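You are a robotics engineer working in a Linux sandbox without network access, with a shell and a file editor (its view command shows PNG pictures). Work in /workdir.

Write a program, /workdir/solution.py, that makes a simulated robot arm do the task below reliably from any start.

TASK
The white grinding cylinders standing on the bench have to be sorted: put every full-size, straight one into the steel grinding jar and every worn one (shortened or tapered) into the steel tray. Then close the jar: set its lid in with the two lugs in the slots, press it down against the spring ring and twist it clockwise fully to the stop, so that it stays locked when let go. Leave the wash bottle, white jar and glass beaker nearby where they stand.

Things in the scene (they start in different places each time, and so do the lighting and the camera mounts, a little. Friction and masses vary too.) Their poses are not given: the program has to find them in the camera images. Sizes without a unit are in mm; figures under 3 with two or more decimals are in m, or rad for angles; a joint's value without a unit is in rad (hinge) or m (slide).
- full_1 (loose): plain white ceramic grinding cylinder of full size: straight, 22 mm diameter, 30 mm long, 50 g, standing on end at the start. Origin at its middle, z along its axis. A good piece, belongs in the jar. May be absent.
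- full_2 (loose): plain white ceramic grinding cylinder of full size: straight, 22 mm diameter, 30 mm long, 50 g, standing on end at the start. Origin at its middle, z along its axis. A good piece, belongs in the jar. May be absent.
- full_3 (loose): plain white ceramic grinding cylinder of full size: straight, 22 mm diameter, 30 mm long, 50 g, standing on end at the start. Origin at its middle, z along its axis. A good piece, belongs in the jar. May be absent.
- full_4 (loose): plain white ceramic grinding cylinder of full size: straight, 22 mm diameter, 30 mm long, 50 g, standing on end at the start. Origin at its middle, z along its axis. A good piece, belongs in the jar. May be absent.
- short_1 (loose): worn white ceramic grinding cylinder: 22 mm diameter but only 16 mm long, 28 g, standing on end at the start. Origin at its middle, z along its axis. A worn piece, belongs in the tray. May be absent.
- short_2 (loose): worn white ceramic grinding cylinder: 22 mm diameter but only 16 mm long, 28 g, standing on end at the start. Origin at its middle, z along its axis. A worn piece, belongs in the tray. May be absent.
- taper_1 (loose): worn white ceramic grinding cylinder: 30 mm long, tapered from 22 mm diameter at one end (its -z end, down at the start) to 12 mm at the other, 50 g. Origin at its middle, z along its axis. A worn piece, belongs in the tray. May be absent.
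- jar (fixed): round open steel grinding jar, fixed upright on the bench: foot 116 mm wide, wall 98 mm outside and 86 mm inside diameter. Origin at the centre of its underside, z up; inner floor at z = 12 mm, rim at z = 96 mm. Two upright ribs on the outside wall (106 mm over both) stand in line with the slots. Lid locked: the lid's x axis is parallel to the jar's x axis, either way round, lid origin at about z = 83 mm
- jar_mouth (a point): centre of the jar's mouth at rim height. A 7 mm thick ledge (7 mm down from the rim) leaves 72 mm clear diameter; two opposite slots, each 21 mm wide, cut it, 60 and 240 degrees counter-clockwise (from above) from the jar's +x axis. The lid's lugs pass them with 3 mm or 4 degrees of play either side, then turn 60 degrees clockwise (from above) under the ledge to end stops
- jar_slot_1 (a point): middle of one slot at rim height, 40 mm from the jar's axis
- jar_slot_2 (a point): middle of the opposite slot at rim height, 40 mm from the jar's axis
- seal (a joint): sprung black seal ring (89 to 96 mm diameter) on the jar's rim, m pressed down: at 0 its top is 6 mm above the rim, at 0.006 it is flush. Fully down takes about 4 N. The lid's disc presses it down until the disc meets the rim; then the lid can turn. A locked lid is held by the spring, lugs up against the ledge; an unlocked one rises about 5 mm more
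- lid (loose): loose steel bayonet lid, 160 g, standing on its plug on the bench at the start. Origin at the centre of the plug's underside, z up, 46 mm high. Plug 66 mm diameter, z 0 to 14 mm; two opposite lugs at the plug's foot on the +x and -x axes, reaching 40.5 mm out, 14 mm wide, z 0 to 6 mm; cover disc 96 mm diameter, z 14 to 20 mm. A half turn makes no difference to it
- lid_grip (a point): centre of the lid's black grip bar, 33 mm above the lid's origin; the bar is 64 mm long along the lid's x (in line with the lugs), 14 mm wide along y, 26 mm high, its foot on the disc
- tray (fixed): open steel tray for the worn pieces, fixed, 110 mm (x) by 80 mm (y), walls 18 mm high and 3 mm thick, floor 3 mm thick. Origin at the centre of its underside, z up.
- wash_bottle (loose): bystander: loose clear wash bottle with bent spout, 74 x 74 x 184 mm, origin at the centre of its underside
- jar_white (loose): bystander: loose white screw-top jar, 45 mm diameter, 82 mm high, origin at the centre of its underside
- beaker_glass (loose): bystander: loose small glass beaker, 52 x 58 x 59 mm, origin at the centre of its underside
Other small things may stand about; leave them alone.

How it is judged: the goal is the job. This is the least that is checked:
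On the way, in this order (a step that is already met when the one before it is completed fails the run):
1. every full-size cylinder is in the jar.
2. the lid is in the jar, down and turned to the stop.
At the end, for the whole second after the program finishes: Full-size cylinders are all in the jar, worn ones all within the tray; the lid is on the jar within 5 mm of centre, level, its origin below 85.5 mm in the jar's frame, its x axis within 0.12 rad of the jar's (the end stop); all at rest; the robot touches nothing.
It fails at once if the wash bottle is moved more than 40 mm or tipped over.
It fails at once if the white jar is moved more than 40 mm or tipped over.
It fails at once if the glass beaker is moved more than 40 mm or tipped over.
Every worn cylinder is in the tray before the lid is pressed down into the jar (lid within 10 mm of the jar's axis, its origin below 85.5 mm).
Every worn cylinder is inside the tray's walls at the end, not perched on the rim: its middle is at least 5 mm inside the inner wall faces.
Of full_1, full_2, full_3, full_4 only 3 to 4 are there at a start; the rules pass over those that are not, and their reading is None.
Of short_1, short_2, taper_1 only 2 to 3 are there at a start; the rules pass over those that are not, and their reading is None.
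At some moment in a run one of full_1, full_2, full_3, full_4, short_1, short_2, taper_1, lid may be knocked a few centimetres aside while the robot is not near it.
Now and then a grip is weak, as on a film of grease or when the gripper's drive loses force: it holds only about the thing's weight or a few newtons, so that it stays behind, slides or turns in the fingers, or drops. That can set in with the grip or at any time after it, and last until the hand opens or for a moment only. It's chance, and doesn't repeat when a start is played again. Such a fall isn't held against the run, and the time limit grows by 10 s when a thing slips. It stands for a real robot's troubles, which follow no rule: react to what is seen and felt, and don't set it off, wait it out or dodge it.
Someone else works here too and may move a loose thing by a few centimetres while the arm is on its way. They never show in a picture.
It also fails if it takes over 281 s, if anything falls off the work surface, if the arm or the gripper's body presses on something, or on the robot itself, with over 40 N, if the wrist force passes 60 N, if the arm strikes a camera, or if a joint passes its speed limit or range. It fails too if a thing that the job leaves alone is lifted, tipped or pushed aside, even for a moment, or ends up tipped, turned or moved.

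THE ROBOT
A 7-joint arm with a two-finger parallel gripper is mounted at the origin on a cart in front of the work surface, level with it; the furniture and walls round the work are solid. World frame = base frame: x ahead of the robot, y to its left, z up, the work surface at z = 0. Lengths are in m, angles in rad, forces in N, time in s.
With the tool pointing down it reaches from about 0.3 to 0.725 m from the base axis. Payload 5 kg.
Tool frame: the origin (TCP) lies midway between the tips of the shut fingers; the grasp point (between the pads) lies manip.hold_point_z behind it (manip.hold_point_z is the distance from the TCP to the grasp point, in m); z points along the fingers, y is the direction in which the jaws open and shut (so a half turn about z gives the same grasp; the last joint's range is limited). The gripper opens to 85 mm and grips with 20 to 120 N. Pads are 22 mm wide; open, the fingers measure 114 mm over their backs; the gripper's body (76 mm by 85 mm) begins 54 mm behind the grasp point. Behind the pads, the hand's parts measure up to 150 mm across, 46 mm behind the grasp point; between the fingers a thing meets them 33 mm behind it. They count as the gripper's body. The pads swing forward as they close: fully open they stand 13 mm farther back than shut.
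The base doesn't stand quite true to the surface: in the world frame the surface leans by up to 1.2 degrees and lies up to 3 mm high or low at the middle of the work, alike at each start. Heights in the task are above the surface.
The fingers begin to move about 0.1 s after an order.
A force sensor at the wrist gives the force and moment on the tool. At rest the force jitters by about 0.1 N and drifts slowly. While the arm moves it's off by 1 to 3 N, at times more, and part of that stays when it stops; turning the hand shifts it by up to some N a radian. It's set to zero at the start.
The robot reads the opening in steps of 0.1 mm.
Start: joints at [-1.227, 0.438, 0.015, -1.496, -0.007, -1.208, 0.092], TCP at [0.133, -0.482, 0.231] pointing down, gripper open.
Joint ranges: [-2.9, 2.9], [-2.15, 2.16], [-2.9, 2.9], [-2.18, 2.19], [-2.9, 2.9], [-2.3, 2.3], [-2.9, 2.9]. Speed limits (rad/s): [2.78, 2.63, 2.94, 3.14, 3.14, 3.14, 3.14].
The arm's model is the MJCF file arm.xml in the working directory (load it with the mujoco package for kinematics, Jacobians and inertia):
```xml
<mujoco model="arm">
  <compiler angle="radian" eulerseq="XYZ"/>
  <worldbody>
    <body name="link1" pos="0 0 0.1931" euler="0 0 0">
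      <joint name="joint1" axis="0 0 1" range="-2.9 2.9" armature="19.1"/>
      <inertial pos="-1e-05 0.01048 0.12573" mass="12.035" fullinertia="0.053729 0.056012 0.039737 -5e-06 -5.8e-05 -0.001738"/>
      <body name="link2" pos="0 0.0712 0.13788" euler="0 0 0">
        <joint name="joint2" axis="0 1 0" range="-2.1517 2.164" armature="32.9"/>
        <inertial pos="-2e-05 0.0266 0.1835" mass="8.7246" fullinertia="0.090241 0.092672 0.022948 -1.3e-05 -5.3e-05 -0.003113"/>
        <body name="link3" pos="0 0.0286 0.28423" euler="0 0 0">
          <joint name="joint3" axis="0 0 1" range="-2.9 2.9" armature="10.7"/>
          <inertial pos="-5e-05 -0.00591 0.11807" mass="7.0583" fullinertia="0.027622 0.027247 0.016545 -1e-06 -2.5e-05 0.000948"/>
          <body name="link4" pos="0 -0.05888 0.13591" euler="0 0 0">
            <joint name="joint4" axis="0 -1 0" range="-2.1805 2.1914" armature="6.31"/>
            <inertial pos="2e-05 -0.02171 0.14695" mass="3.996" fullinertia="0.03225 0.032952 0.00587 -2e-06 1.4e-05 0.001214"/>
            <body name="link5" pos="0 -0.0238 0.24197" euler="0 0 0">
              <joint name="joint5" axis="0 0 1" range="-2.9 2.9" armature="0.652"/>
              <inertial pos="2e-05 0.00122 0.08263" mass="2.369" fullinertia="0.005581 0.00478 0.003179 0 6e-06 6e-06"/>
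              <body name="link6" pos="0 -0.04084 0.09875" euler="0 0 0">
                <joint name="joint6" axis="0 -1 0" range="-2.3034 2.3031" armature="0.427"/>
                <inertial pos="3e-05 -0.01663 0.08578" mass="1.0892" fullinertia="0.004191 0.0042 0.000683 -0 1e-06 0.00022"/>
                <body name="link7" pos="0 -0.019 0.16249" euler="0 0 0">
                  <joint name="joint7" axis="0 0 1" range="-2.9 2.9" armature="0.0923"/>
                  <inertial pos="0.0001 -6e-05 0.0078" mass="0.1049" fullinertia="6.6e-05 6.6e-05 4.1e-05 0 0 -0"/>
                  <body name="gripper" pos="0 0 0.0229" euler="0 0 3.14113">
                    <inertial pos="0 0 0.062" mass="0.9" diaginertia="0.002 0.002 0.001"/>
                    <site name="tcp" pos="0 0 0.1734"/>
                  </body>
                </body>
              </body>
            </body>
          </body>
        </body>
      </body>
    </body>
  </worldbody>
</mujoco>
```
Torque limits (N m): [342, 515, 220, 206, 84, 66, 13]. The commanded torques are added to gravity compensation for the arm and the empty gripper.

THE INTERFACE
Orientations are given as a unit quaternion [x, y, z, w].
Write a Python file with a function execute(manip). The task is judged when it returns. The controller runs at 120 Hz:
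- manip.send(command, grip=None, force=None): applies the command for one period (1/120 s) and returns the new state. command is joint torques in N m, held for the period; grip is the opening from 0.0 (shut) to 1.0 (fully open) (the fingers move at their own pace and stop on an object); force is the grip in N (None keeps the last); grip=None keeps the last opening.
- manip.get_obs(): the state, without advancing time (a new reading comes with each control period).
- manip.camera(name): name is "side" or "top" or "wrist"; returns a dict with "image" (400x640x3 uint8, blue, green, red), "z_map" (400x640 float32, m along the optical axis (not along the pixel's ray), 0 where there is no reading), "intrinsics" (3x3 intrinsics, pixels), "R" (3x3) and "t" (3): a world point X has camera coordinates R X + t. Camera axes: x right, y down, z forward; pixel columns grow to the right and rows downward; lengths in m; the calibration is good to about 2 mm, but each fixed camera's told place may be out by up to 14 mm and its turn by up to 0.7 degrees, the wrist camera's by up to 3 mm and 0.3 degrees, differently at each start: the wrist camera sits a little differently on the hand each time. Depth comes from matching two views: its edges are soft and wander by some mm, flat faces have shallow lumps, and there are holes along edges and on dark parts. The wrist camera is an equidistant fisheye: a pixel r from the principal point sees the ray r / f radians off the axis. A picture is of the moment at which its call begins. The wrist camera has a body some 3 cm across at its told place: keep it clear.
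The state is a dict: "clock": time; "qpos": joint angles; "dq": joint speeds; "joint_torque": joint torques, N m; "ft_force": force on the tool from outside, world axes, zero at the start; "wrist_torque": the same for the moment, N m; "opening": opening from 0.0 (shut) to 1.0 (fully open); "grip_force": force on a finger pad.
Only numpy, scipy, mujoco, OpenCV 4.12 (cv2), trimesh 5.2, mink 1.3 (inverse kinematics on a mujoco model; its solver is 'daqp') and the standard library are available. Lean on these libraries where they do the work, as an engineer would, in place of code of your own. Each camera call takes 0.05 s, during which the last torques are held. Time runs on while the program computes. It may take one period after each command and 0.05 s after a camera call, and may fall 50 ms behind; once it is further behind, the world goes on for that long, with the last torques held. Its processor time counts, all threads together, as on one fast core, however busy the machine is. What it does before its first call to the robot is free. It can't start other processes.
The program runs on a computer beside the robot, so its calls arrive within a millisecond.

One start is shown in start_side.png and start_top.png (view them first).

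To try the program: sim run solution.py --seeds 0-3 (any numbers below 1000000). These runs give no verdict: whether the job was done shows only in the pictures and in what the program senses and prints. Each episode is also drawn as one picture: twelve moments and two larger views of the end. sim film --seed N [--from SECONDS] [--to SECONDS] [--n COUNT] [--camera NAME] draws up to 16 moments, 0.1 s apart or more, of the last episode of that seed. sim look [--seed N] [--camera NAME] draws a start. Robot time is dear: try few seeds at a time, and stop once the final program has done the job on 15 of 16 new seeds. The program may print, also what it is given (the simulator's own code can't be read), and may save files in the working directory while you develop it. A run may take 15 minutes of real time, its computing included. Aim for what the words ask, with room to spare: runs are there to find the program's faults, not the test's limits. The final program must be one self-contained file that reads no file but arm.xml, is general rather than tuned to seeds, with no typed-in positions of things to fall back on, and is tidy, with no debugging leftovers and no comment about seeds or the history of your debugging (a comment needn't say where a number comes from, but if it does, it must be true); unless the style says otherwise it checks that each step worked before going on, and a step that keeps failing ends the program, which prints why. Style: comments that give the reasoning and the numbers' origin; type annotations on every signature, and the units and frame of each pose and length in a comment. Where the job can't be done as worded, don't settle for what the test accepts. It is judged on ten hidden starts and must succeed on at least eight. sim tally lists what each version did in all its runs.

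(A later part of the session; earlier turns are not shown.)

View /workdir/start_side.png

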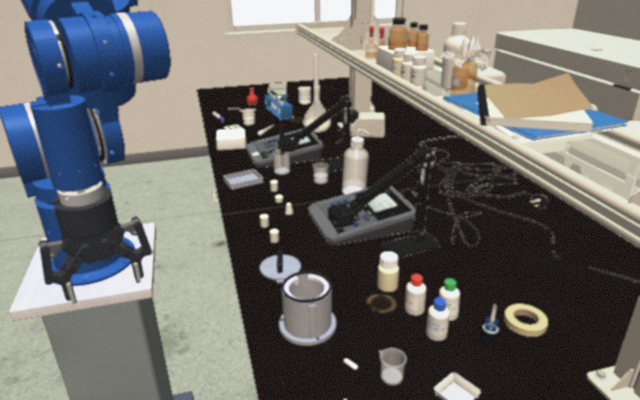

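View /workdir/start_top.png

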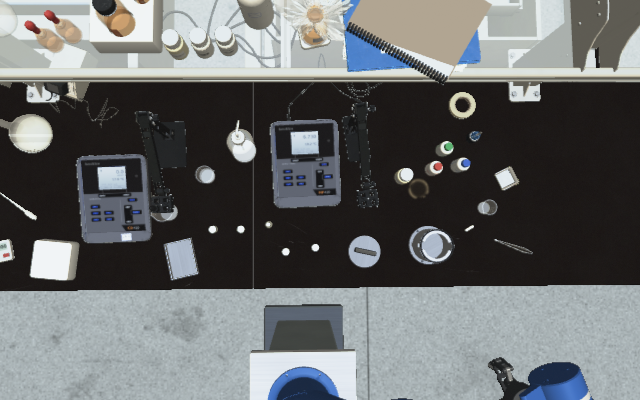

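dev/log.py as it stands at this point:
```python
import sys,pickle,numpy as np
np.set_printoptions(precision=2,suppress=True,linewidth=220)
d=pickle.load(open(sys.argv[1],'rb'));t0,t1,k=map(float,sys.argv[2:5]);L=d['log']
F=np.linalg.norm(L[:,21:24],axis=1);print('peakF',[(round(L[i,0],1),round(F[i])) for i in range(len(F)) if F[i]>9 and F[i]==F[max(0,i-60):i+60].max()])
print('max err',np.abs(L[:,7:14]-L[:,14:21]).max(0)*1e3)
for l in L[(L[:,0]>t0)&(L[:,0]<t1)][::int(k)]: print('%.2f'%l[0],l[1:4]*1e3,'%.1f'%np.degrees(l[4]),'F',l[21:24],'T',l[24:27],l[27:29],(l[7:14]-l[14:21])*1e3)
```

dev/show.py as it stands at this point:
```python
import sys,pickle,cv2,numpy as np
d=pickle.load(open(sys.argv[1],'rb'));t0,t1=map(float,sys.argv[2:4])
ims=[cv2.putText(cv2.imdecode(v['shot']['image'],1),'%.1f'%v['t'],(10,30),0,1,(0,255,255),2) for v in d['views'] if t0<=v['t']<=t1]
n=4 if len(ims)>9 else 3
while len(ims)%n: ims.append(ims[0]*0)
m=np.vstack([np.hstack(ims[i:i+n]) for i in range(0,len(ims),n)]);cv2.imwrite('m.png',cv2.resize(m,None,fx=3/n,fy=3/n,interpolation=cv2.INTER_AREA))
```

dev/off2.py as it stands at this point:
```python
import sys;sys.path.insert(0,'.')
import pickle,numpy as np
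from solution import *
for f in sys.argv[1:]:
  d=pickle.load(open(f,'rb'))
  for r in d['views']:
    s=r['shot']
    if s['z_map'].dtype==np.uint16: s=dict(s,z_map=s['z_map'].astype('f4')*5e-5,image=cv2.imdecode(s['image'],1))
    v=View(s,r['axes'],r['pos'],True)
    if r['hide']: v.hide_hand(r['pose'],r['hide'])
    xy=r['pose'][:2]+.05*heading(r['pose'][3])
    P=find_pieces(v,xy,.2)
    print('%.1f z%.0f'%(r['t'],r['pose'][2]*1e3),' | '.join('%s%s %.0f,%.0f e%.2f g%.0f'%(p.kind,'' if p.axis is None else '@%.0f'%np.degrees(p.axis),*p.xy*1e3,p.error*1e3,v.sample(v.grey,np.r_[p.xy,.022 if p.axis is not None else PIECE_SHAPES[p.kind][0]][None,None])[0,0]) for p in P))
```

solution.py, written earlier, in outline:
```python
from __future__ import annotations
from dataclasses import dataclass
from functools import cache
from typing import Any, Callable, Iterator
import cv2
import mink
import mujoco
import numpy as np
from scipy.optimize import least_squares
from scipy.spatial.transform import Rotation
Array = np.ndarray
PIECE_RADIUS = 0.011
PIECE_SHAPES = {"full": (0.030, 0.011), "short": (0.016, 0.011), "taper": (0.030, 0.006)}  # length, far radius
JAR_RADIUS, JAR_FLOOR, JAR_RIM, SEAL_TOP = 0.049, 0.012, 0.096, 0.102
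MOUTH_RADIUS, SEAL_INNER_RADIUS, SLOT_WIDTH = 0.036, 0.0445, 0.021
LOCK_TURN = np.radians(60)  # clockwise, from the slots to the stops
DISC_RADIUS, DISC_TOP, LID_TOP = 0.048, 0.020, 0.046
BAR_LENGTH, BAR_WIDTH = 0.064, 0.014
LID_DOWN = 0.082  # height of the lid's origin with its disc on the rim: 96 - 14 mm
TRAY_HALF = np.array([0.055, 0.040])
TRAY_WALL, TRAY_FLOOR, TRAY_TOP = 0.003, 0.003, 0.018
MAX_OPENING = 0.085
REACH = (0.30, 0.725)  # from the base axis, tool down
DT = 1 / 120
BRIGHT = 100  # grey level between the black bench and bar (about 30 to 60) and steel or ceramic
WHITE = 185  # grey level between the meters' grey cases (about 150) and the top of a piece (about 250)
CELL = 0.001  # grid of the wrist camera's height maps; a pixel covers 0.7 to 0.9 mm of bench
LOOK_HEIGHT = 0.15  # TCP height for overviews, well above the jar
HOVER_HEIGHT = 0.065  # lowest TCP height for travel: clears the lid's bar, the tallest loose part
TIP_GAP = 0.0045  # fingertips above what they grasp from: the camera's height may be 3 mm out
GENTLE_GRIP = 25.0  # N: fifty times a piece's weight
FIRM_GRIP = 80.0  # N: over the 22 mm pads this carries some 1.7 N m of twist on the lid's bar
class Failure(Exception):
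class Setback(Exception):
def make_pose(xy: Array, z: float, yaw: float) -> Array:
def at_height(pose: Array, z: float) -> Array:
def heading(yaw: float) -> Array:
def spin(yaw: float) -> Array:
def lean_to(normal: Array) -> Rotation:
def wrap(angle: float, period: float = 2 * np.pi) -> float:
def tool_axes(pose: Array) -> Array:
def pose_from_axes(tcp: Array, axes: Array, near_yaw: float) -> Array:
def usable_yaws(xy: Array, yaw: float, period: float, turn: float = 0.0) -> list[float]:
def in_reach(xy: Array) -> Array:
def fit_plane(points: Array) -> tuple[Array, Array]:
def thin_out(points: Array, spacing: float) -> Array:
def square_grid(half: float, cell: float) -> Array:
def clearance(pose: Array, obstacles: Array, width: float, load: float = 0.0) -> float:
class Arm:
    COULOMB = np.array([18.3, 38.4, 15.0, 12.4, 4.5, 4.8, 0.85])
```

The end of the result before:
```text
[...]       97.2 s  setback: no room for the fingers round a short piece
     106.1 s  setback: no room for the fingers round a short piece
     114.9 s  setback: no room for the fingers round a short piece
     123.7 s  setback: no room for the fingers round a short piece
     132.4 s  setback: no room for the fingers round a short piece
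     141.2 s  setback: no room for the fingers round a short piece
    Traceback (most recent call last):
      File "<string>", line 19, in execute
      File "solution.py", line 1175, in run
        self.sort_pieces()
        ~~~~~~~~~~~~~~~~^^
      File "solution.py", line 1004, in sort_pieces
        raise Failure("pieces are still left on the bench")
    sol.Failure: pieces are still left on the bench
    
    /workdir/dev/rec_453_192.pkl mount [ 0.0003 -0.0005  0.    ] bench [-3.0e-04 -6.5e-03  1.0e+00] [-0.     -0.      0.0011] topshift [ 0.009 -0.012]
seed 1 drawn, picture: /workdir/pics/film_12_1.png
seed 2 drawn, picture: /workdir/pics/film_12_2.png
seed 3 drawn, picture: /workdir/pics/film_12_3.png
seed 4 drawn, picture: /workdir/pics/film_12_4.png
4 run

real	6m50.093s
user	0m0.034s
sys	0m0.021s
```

```bash
cd /workdir; python dev/log.py dev/rec_429_197.pkl 150.8 153.3 8 | cut -c1-110;  python dev/log.py dev/rec_463_374.pkl 131.5 133.8 8 | cut -c1-110; python dev/show.py dev/rec_472_374.pkl 90 103; cp m.png m2.png; python dev/show.py dev/rec_453_192.pkl 74 80; python dev/off2.py dev/rec_472_374.pkl | sed -n 1,40p
```

View /workdir/m2.png

View /workdir/m.png

```text
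peakF [(np.float32(14.9), 12), (np.float32(21.6), 9), (np.float32(31.5), 11), (np.float32(56.3), 10), (np.floa
max err [1.15 0.44 0.31 0.63 1.24 1.89 1.86]
150.81 [ 429.   -197.56  108.02] 66.2 F [-0.98  0.7  -0.07] T [-0.01  0.    0.01] [36.01  0.  ] [-0.09  0.01 -
150.88 [ 429.   -197.56  107.45] 66.2 F [-0.75  0.88 -0.25] T [-0.01  0.    0.02] [36.01  0.  ] [-0.09 -0.02 -
150.94 [ 429.   -197.56  107.37] 66.2 F [-0.93  0.82 -0.15] T [-0.02 -0.01  0.01] [36.01  0.  ] [-0.09 -0.11 -
151.01 [ 429.   -197.56  107.37] 66.2 F [-0.8   0.83 -0.14] T [-0.    0.01  0.01] [36.01  0.  ] [-0.1  -0.11 -
151.07 [ 429.   -197.56  107.37] 66.2 F [-0.81  0.86 -0.21] T [-0.01 -0.01  0.02] [36.01  0.  ] [-0.1  -0.11 -
151.14 [ 429.   -197.56  107.37] 66.2 F [-0.8   0.87 -0.12] T [ 0.   -0.01  0.01] [35.47  0.  ] [-0.1  -0.11 -
151.21 [ 429.   -197.56  107.37] 66.2 F [-0.91  0.79 -0.24] T [-0. -0.  0.] [26.44  0.  ] [-0.1  -0.11 -0.09  
151.27 [ 429.   -197.56  107.37] 66.2 F [-0.87  0.84 -0.16] T [-0.01 -0.   -0.01] [16.55  0.  ] [-0.1  -0.11 -
151.34 [ 429.   -197.56  107.37] 66.2 F [-1.01  0.84  2.08] T [0.01 0.02 0.05] [13.33 30.63] [-0.1  -0.12 -0.0
151.41 [ 429.   -197.56  107.37] 66.2 F [-1.09  0.84  2.07] T [0.01 0.04 0.03] [13.33 30.63] [-0.1  -0.12 -0.0
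151.48 [ 429.   -197.56  107.37] 66.2 F [-1.15  0.9   2.12] T [0.01 0.02 0.05] [12.15 83.04] [-0.1  -0.12 -0.0
151.54 [ 429.   -197.56  107.37] 66.2 F [-1.06  0.9   2.15] T [0.02 0.03 0.03] [12.15 83.04] [-0.1  -0.12 -0.0
151.61 [ 429.   -197.56  107.37] 66.2 F [-1.05  0.88  2.16] T [0.02 0.03 0.04] [12.15 83.04] [-0.1  -0.12 -0.0
151.68 [ 429.   -197.56  107.37] 66.2 F [-1.14  0.88  2.11] T [0.01 0.03 0.04] [12.15 83.04] [-0.1  -0.12 -0.0
151.74 [ 429.   -197.56  107.37] 66.2 F [-1.1   0.78  2.09] T [0.02 0.03 0.05] [12.15 83.04] [-0.1  -0.12 -0.0
151.81 [ 429.   -197.56  107.37] 66.2 F [-1.07  0.89  2.07] T [0.   0.02 0.03] [12.15 83.04] [-0.1  -0.12 -0.0
151.88 [ 429.   -197.56  107.41] 66.2 F [-1.09  0.9   2.16] T [0.01 0.03 0.03] [12.15 83.04] [-0.1  -0.06 -0.0
151.94 [ 429.   -197.56  107.61] 66.2 F [-1.13  0.89  1.94] T [0.01 0.04 0.04] [12.15 83.04] [-0.09  0.23 -0.0
152.01 [ 429.   -197.56  108.05] 66.2 F [  1.09  -2.02 -16.71] T [-0.57 -0.42  0.02] [12.15 80.82] [-0.09  0.2
152.07 [ 428.99 -197.63  107.86] 66.1 F [  0.82  -2.66 -24.93] T [-0.67 -0.34  0.03] [12.15 79.36] [ 0.01 -0.0
152.14 [ 428.99 -197.63  107.86] 66.1 F [  0.79  -2.52 -25.  ] T [-0.68 -0.35  0.02] [12.15 79.36] [ 0.01 -0.0
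152.21 [ 428.99 -197.63  107.87] 66.1 F [  0.8   -2.63 -25.04] T [-0.66 -0.36  0.04] [12.15 79.36] [ 0.    0. 
152.27 [ 428.99 -197.63  107.87] 66.1 F [  0.81  -2.54 -25.03] T [-0.66 -0.33  0.02] [12.15 79.36] [ 0.01  0. 
152.34 [ 428.99 -197.63  108.5 ] 66.1 F [-0.45  0.54 -0.12] T [ 0.01 -0.01  0.01] [20.42  0.  ] [ 0.04 -0.08 -
152.41 [ 428.99 -197.63  109.5 ] 66.1 F [-0.9   0.97 -0.17] T [-0.02 -0.    0.01] [30.31  0.  ] [ 0.05  0.09 -
152.48 [ 428.99 -197.63  110.5 ] 66.1 F [-0.79  0.89  0.13] T [-0.02 -0.02 -0.01] [35.9  0. ] [ 0.07  0.1  -0.
152.54 [ 428.99 -197.63  111.5 ] 66.1 F [-0.65  0.87  0.06] T [-0.01  0.01  0.02] [36.01  0.  ] [ 0.09  0.07 -
152.61 [ 428.99 -197.63  112.13] 66.1 F [0.05 0.46 1.03] T [-0.05 -0.07  0.01] [36.01  0.  ] [ 0.11 -0.16 -0.0
152.68 [ 428.99 -197.63  112.73] 66.1 F [-0.7   0.88 -0.84] T [-0.01 -0.    0.  ] [36.01  0.  ] [ 0.1   0.17 -
152.74 [ 428.99 -197.63  115.39] 66.1 F [-0.45  0.89 -0.67] T [-0.01 -0.01 -0.  ] [36.01  0.  ] [ 0.14  0.14 -
152.81 [ 428.99 -197.63  120.73] 66.1 F [-0.78  0.47 -0.63] T [-0.01 -0.01  0.  ] [36.01  0.  ] [ 0.21  0.04 -
152.88 [ 428.99 -197.63  128.13] 66.1 F [-1.54  1.21  0.27] T [-0.01 -0.01  0.01] [36.01  0.  ] [ 0.32 -0.02 -
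152.94 [ 428.99 -197.63  136.12] 66.1 F [-1.14  1.01  0.43] T [ 0. -0. -0.] [36.01  0.  ] [ 0.42 -0.01 -0.08 -
153.01 [ 428.99 -197.63  143.51] 66.1 F [-1.04  1.35  0.13] T [ 0.   -0.01  0.  ] [36.01  0.  ] [ 0.22 -0.02 -
153.07 [ 428.99 -197.63  148.85] 66.1 F [-1.19  0.92  0.37] T [-0.03  0.    0.  ] [36.01  0.  ] [ 0.11  0.01 -
153.14 [ 428.99 -197.63  151.51] 66.1 F [-1.08  0.66  0.37] T [-0.    0.    0.01] [36.01  0.  ] [ 0.14  0.03 -
153.21 [ 428.99 -197.63  152.12] 66.1 F [-0.7   0.46  0.21] T [-0.   -0.01 -0.01] [36.01  0.  ] [ 0.15  0.08 -
153.27 [ 428.99 -197.63  152.12] 66.1 F [-0.79  0.54 -0.17] T [-0.   -0.01  0.  ] [36.01  0.  ] [ 0.14  0.11 -
peakF [(np.float32(14.6), 12), (np.float32(20.0), 11), (np.float32(37.6), 10), (np.float32(62.0), 11), (np.flo
max err [1.93 3.02 0.46 5.81 1.88 1.85 1.89]
131.51 [ 464.35 -376.14  112.04] 88.1 F [-0.43 -0.35  0.08] T [-0.01  0.03  0.02] [12.04 83.28] [-0.03 -0.14 -
131.57 [ 464.35 -376.14  111.94] 88.1 F [-0.52 -0.35  0.17] T [0.   0.02 0.02] [12.04 83.28] [-0.03 -0.26 -0.0
131.64 [ 464.35 -376.14  111.72] 88.1 F [ 0.85 -1.34  0.31] T [-0.17 -0.24  0.01] [12.04 83.44] [-0.04 -0.31 -
131.71 [ 464.35 -376.14  111.41] 88.1 F [-0.66 -0.25  0.33] T [0.02 0.02 0.02] [12.04 83.55] [-0.04 -0.02 -0.0
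131.77 [ 464.35 -376.14  111.07] 88.1 F [-0.85 -0.3   0.62] T [0.06 0.04 0.02] [12.04 83.55] [-0.04  0.08 -0.0
131.84 [ 464.35 -376.14  110.77] 88.1 F [-1.09  0.09  0.48] T [0.12 0.08 0.02] [12.04 83.56] [-0.04  0.03 -0.0
131.91 [ 464.35 -376.14  110.59] 88.1 F [-1.19  0.03  0.51] T [0.14 0.12 0.03] [12.04 83.56] [-0.05 -0.13 -0.0
131.98 [ 464.35 -376.14  110.51] 88.1 F [-1.17  0.03  0.43] T [0.13 0.12 0.02] [12.04 83.56] [-0.05 -0.21 -0.0
132.04 [ 464.35 -376.14  110.5 ] 88.1 F [-1.28  0.03  0.45] T [0.13 0.11 0.01] [12.04 83.56] [-0.04 -0.22 -0.0
132.11 [ 464.35 -376.14  110.5 ] 88.1 F [-1.2   0.02  0.5 ] T [0.13 0.11 0.  ] [12.04 83.56] [-0.05 -0.23 -0.0
132.18 [ 464.35 -376.14  110.49] 88.1 F [-1.22  0.04  0.48] T [0.13 0.1  0.  ] [12.04 83.56] [-0.04 -0.23 -0.0
132.24 [ 464.35 -376.14  110.43] 88.1 F [-1.2   0.06  0.54] T [0.13 0.11 0.  ] [12.04 83.56] [-0.04 -0.3  -0.0
132.31 [ 464.35 -376.14  110.27] 88.1 F [-0.65 -0.46  1.04] T [ 0.06 -0.01  0.02] [12.04 83.56] [-0.05 -0.36 -
132.38 [ 464.35 -376.14  109.99] 88.1 F [-1.46  0.3   0.73] T [0.19 0.16 0.02] [12.04 83.57] [-0.05 -0.04 -0.0
132.44 [ 464.35 -376.14  109.67] 88.1 F [-1.29  0.18  1.12] T [0.2  0.14 0.02] [12.04 83.57] [-0.05  0.11 -0.0
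132.51 [ 464.35 -376.14  109.33] 88.1 F [-1.24  0.45  0.99] T [0.22 0.16 0.01] [12.04 83.57] [-0.05  0.11 -0.0
132.57 [ 464.35 -376.14  109.  ] 88.1 F [-1.28  0.66  1.35] T [0.25 0.17 0.01] [12.04 83.58] [-0.06  0.07 -0.0
132.64 [ 464.35 -376.14  108.67] 88.1 F [-1.45  0.77  1.33] T [0.29 0.19 0.02] [12.04 83.58] [-0.06  0.03 -0.0
132.71 [ 464.35 -376.14  108.33] 88.1 F [-1.6   1.01  1.37] T [0.32 0.21 0.02] [12.04 83.58] [-0.06  0.02 -0.0
132.77 [ 464.35 -376.14  108.  ] 88.1 F [-1.69  1.19  1.46] T [0.35 0.22 0.  ] [12.04 83.59] [-0.06  0.02 -0.0
132.84 [ 464.35 -376.14  107.67] 88.1 F [-1.61  1.39  1.69] T [0.36 0.24 0.02] [12.04 83.59] [-0.07  0.01 -0.0
132.91 [ 464.35 -376.14  107.33] 88.1 F [-1.85  1.64  1.72] T [0.4  0.26 0.01] [12.04 83.6 ] [-0.07 -0.   -0.0
132.98 [ 464.35 -376.14  107.  ] 88.1 F [-1.96  1.8   1.66] T [0.43 0.28 0.02] [12.04 83.6 ] [-0.07 -0.01 -0.0
133.04 [ 464.35 -376.14  106.67] 88.1 F [-2.1   1.96  2.03] T [0.45 0.29 0.02] [12.04 83.6 ] [-0.07  0.   -0.0
133.11 [ 464.35 -376.14  106.33] 88.1 F [-2.81  4.05 14.98] T [0.85 0.39 0.02] [12.04 85.38] [-0.06 -0.11 -0.0
133.18 [ 464.27 -376.19  106.45] 88.0 F [-2.84  3.94 14.94] T [0.84 0.4  0.01] [12.04 85.52] [ 0.01  0.   -0.0
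133.24 [ 464.27 -376.19  106.45] 88.0 F [-2.84  3.96 14.84] T [0.83 0.41 0.02] [12.04 85.52] [ 0.01  0.01 -0.0
133.31 [ 464.3  -376.15  106.43] 88.0 F [ 6.33  2.39 10.2 ] T [ 0.37 -0.57  0.  ] [12.04 84.97] [ 1.2  -0.78  
133.38 [ 464.3  -376.15  106.43] 88.0 F [-1.55  2.46  1.96] T [0.49 0.14 0.01] [12.04 83.82] [ 0.56 -0.79  0.0
133.44 [ 464.41 -375.75  106.6 ] 88.0 F [-1.3   1.82  1.92] T [0.39 0.12 0.02] [12.04 83.82] [-0.02 -0.01 -0.0
133.51 [ 464.41 -375.75  106.6 ] 88.0 F [-1.31  1.32  1.77] T [0.28 0.17 0.  ] [12.04 83.82] [ 0.    0.   -0.0
133.57 [ 464.41 -375.75  106.6 ] 88.0 F [-0.89 -0.34 -0.18] T [-0.01  0.02  0.  ] [16.66  0.  ] [-0.01  0.02 -
133.64 [ 464.41 -375.75  106.6 ] 88.0 F [-0.91 -0.26 -0.23] T [-0.    0.01 -0.  ] [26.44  0.  ] [-0.    0.02 -
133.71 [ 464.41 -375.75  106.6 ] 88.0 F [-0.89 -0.29 -0.19] T [-0.01  0.01  0.  ] [35.37  0.  ] [ 0.    0.02 -
133.77 [ 464.41 -375.75  106.6 ] 88.0 F [-1.01 -0.3  -0.26] T [-0.01  0.01  0.02] [36.01  0.  ] [ 0.    0.02 -
2.0 z170 short@40 429,-141 e2.38 g227
5.4 z150 
5.4 z150 short@60 416,-218 e1.66 g227
5.4 z150 
5.4 z150 short@60 417,-218 e1.36 g227
8.3 z150 full 460,226 e0.97 g254
9.3 z150 taper 452,140 e0.51 g254 | short 531,259 e0.56 g255 | short 540,100 e0.72 g255 | full 536,182 e0.86 g255 | full 454,49 e0.87 g254 | full 460,226 e1.08 g255
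10.2 z150 short 539,100 e0.42 g255 | taper 450,140 e0.69 g253 | full 459,225 e0.85 g254 | full 461,-33 e1.01 g254 | full 535,181 e1.13 g255 | full 453,48 e1.18 g255
11.2 z150 taper 451,139 e0.66 g254 | short 540,100 e0.92 g255 | full 461,-34 e0.94 g255 | full 454,48 e1.20 g255
12.7 z65 short 532,259 e0.29 g255 | taper 452,141 e0.60 g255 | full 460,227 e0.84 g255 | short 540,99 e0.85 g254 | full 454,51 e0.91 g255 | full 536,183 e0.98 g255
23.9 z65 short 530,259 e0.72 g255 | full 537,182 e0.94 g255 | short 541,101 e0.94 g255
30.9 z65 short 541,101 e0.91 g255 | full 537,182 e0.97 g255 | taper 451,141 e1.13 g255
44.3 z65 short 502,157 e0.33 g255 | full 461,-34 e0.57 g255 | taper 451,140 e0.61 g254 | full 454,51 e0.89 g255
50.5 z75 taper@90 439,396 e2.21 g255
56.8 z65 short 503,158 e1.47 g255
57.7 z65 short 502,156 e0.64 g255 | full 454,50 e0.79 g254 | full 461,-33 e0.88 g255
63.9 z75 taper 411,367 e1.98 g255 | taper@90 438,396 e2.19 g254
69.6 z65 full 454,49 e0.79 g255 | full 462,-33 e0.98 g255
81.8 z65 full 460,-34 e0.95 g255 | short@160 469,-206 e2.03 g244
93.6 z150 short@30 505,-301 e1.24 g255
94.6 z150 full@20 498,-304 e0.61 g255
95.6 z150 short@20 503,-302 e1.08 g253
96.7 z150 
97.7 z150 taper@120 436,398 e1.70 g218 | taper 412,368 e1.97 g255 | taper@120 379,377 e2.02 g255
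98.7 z150 taper 412,367 e1.41 g254 | taper@90 439,397 e1.92 g254 | short@150 382,370 e2.16 g255
99.5 z65 short@30 382,370 e1.83 g254 | taper@210 435,390 e2.49 g255
102.8 z120 short@20 504,-301 e0.58 g255
104.5 z150 short@60 503,-301 e1.37 g255
105.5 z150 full@20 499,-304 e0.72 g255
106.5 z150 short@30 505,-299 e1.11 g255 | short@120 490,-305 e2.48 g255
107.6 z150 
108.6 z150 taper 412,368 e1.61 g255 | taper@120 379,377 e2.07 g255 | taper@120 438,395 e2.22 g255
109.5 z150 taper 412,367 e1.35 g254 | taper@90 440,398 e1.91 g254 | short@150 381,370 e2.09 g254
112.0 z120 short@20 505,-301 e0.58 g255 | short@70 421,-216 e2.11 g238 | full@20 490,-307 e2.50 g255
113.6 z150 short@30 505,-301 e1.38 g255
114.7 z150 full@20 499,-304 e0.73 g255
115.7 z150 short@30 505,-299 e0.93 g255 | short@10 489,-303 e2.66 g254
116.7 z150 
117.7 z150 taper@120 438,398 e1.80 g254 | taper 412,368 e1.82 g254 | taper@120 379,375 e1.99 g255
118.7 z150 taper 411,367 e1.52 g255 | taper@90 439,398 e1.96 g254 | short@150 382,370 e2.05 g255
```

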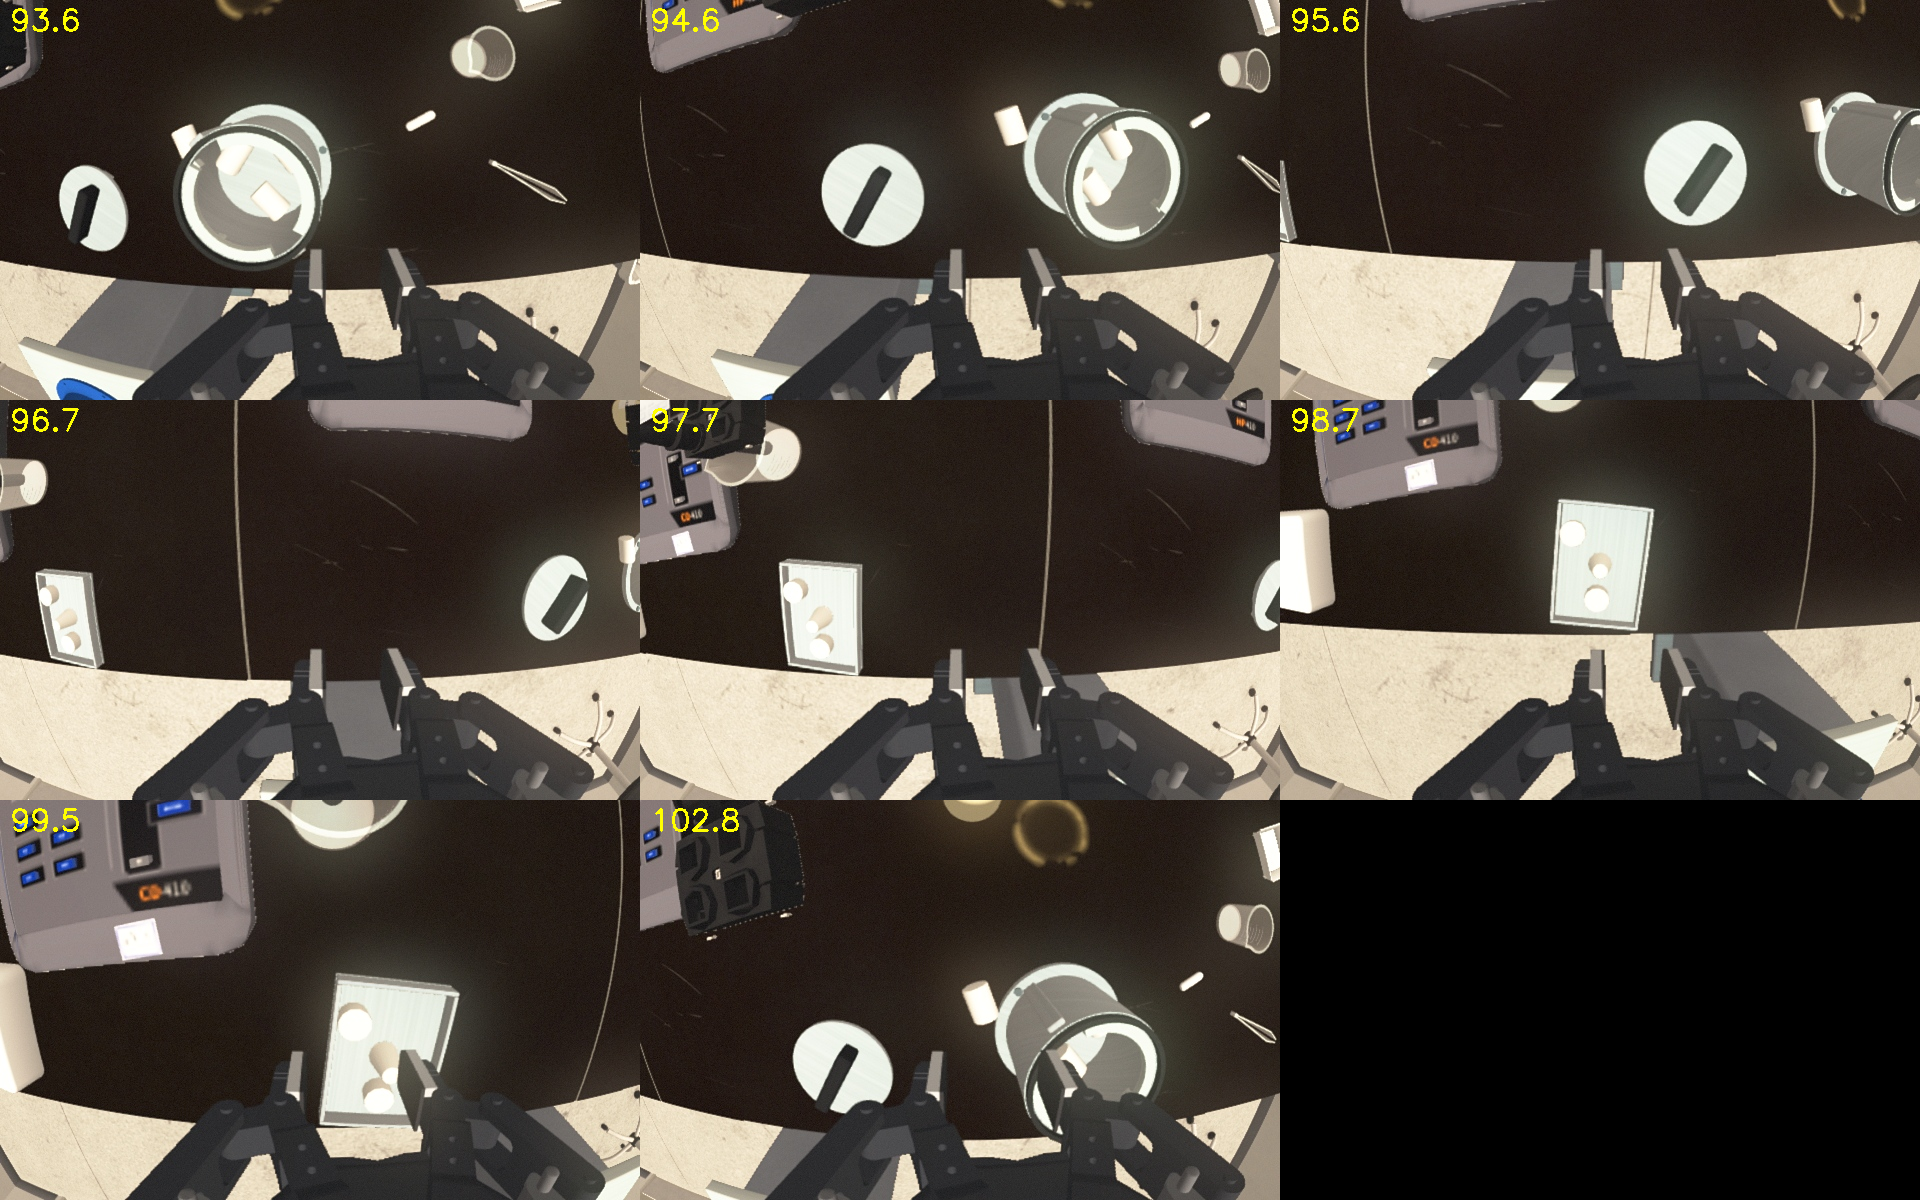

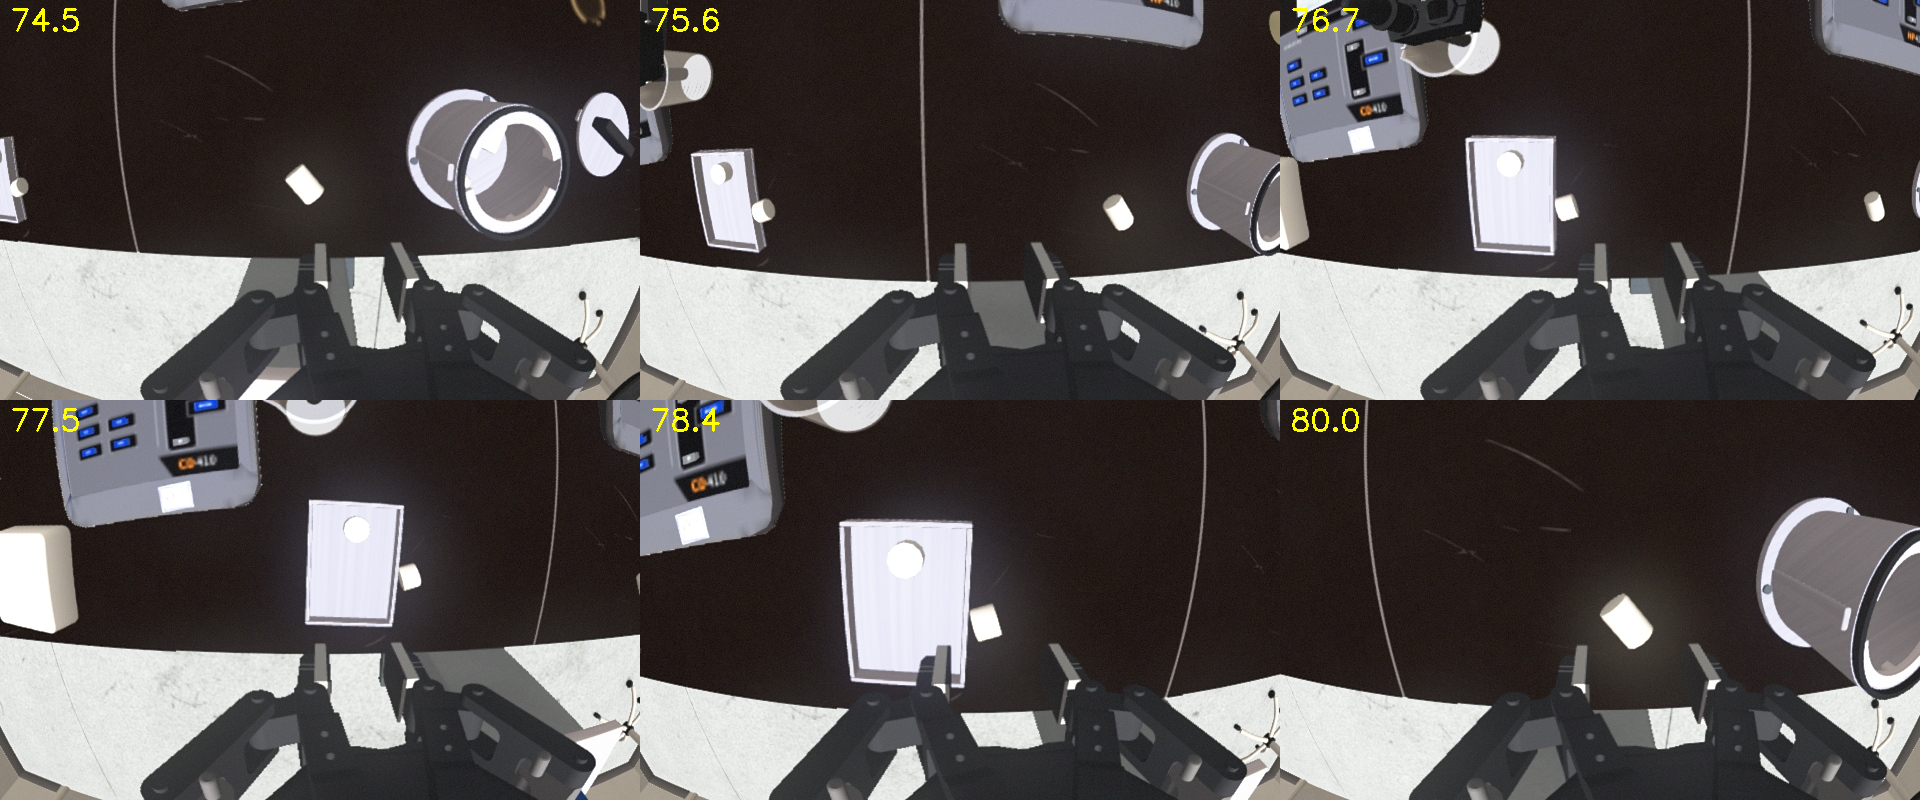

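```bash
cd /workdir; cat > dev/lib.py <<'E'
import sys;sys.path.insert(0,'.')
import pickle,numpy as np
from solution import *
def load(f):
  d=pickle.load(open(f,'rb'))
  for r in d['views']:
    s=r['shot']
    if s['z_map'].dtype==np.uint16: s=dict(s,z_map=s['z_map'].astype('f4')*5e-5,image=cv2.imdecode(s['image'],1))
    v=View(s,r['axes'],r['pos'],True)
    if r['hide']: v.hide_hand(r['pose'],r['hide'])
    r['v']=v
  return d
def at(d,t): return min(d['views'],key=lambda r:abs(r['t']-t))
E
cat > dev/hm.py <<'E'
from lib import *
a=load('dev/rec_472_374.pkl');b=load('dev/rec_453_192.pkl')
ims=[]
for d,t,xy in((a,94.6,(.5,-.303)),(a,102.8,(.5,-.303)),(a,95.6,(.5,-.303)),(a,98.7,(.42,.38)),(b,78.4,(.40,.32)),(b,80,(.422,-.041)),(b,77.5,(.40,.32)),(a,44.3,(.451,.14))):
    h=at(d,t)['v'].height_map(np.array(xy),.04)
    ims.append(cv2.resize(cv2.applyColorMap(np.clip(h/.035*255,0,255).astype('u1'),cv2.COLORMAP_TURBO),None,fx=5,fy=5,interpolation=0))
cv2.imwrite('m.png',np.vstack([np.hstack(ims[:4]),np.hstack(ims[4:])]))
v=at(a,102.8)['v'];r=np.linalg.norm(v.points[...,:2]-a['jar'],axis=2);print(np.percentile(v.points[v.valid&(r>.052)&(r<.056)&(v.grey>150),2],[10,50,90]))
E
python dev/hm.py
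```

View /workdir/m.png

```text
[0.00753608 0.00805556 0.01051306]
```

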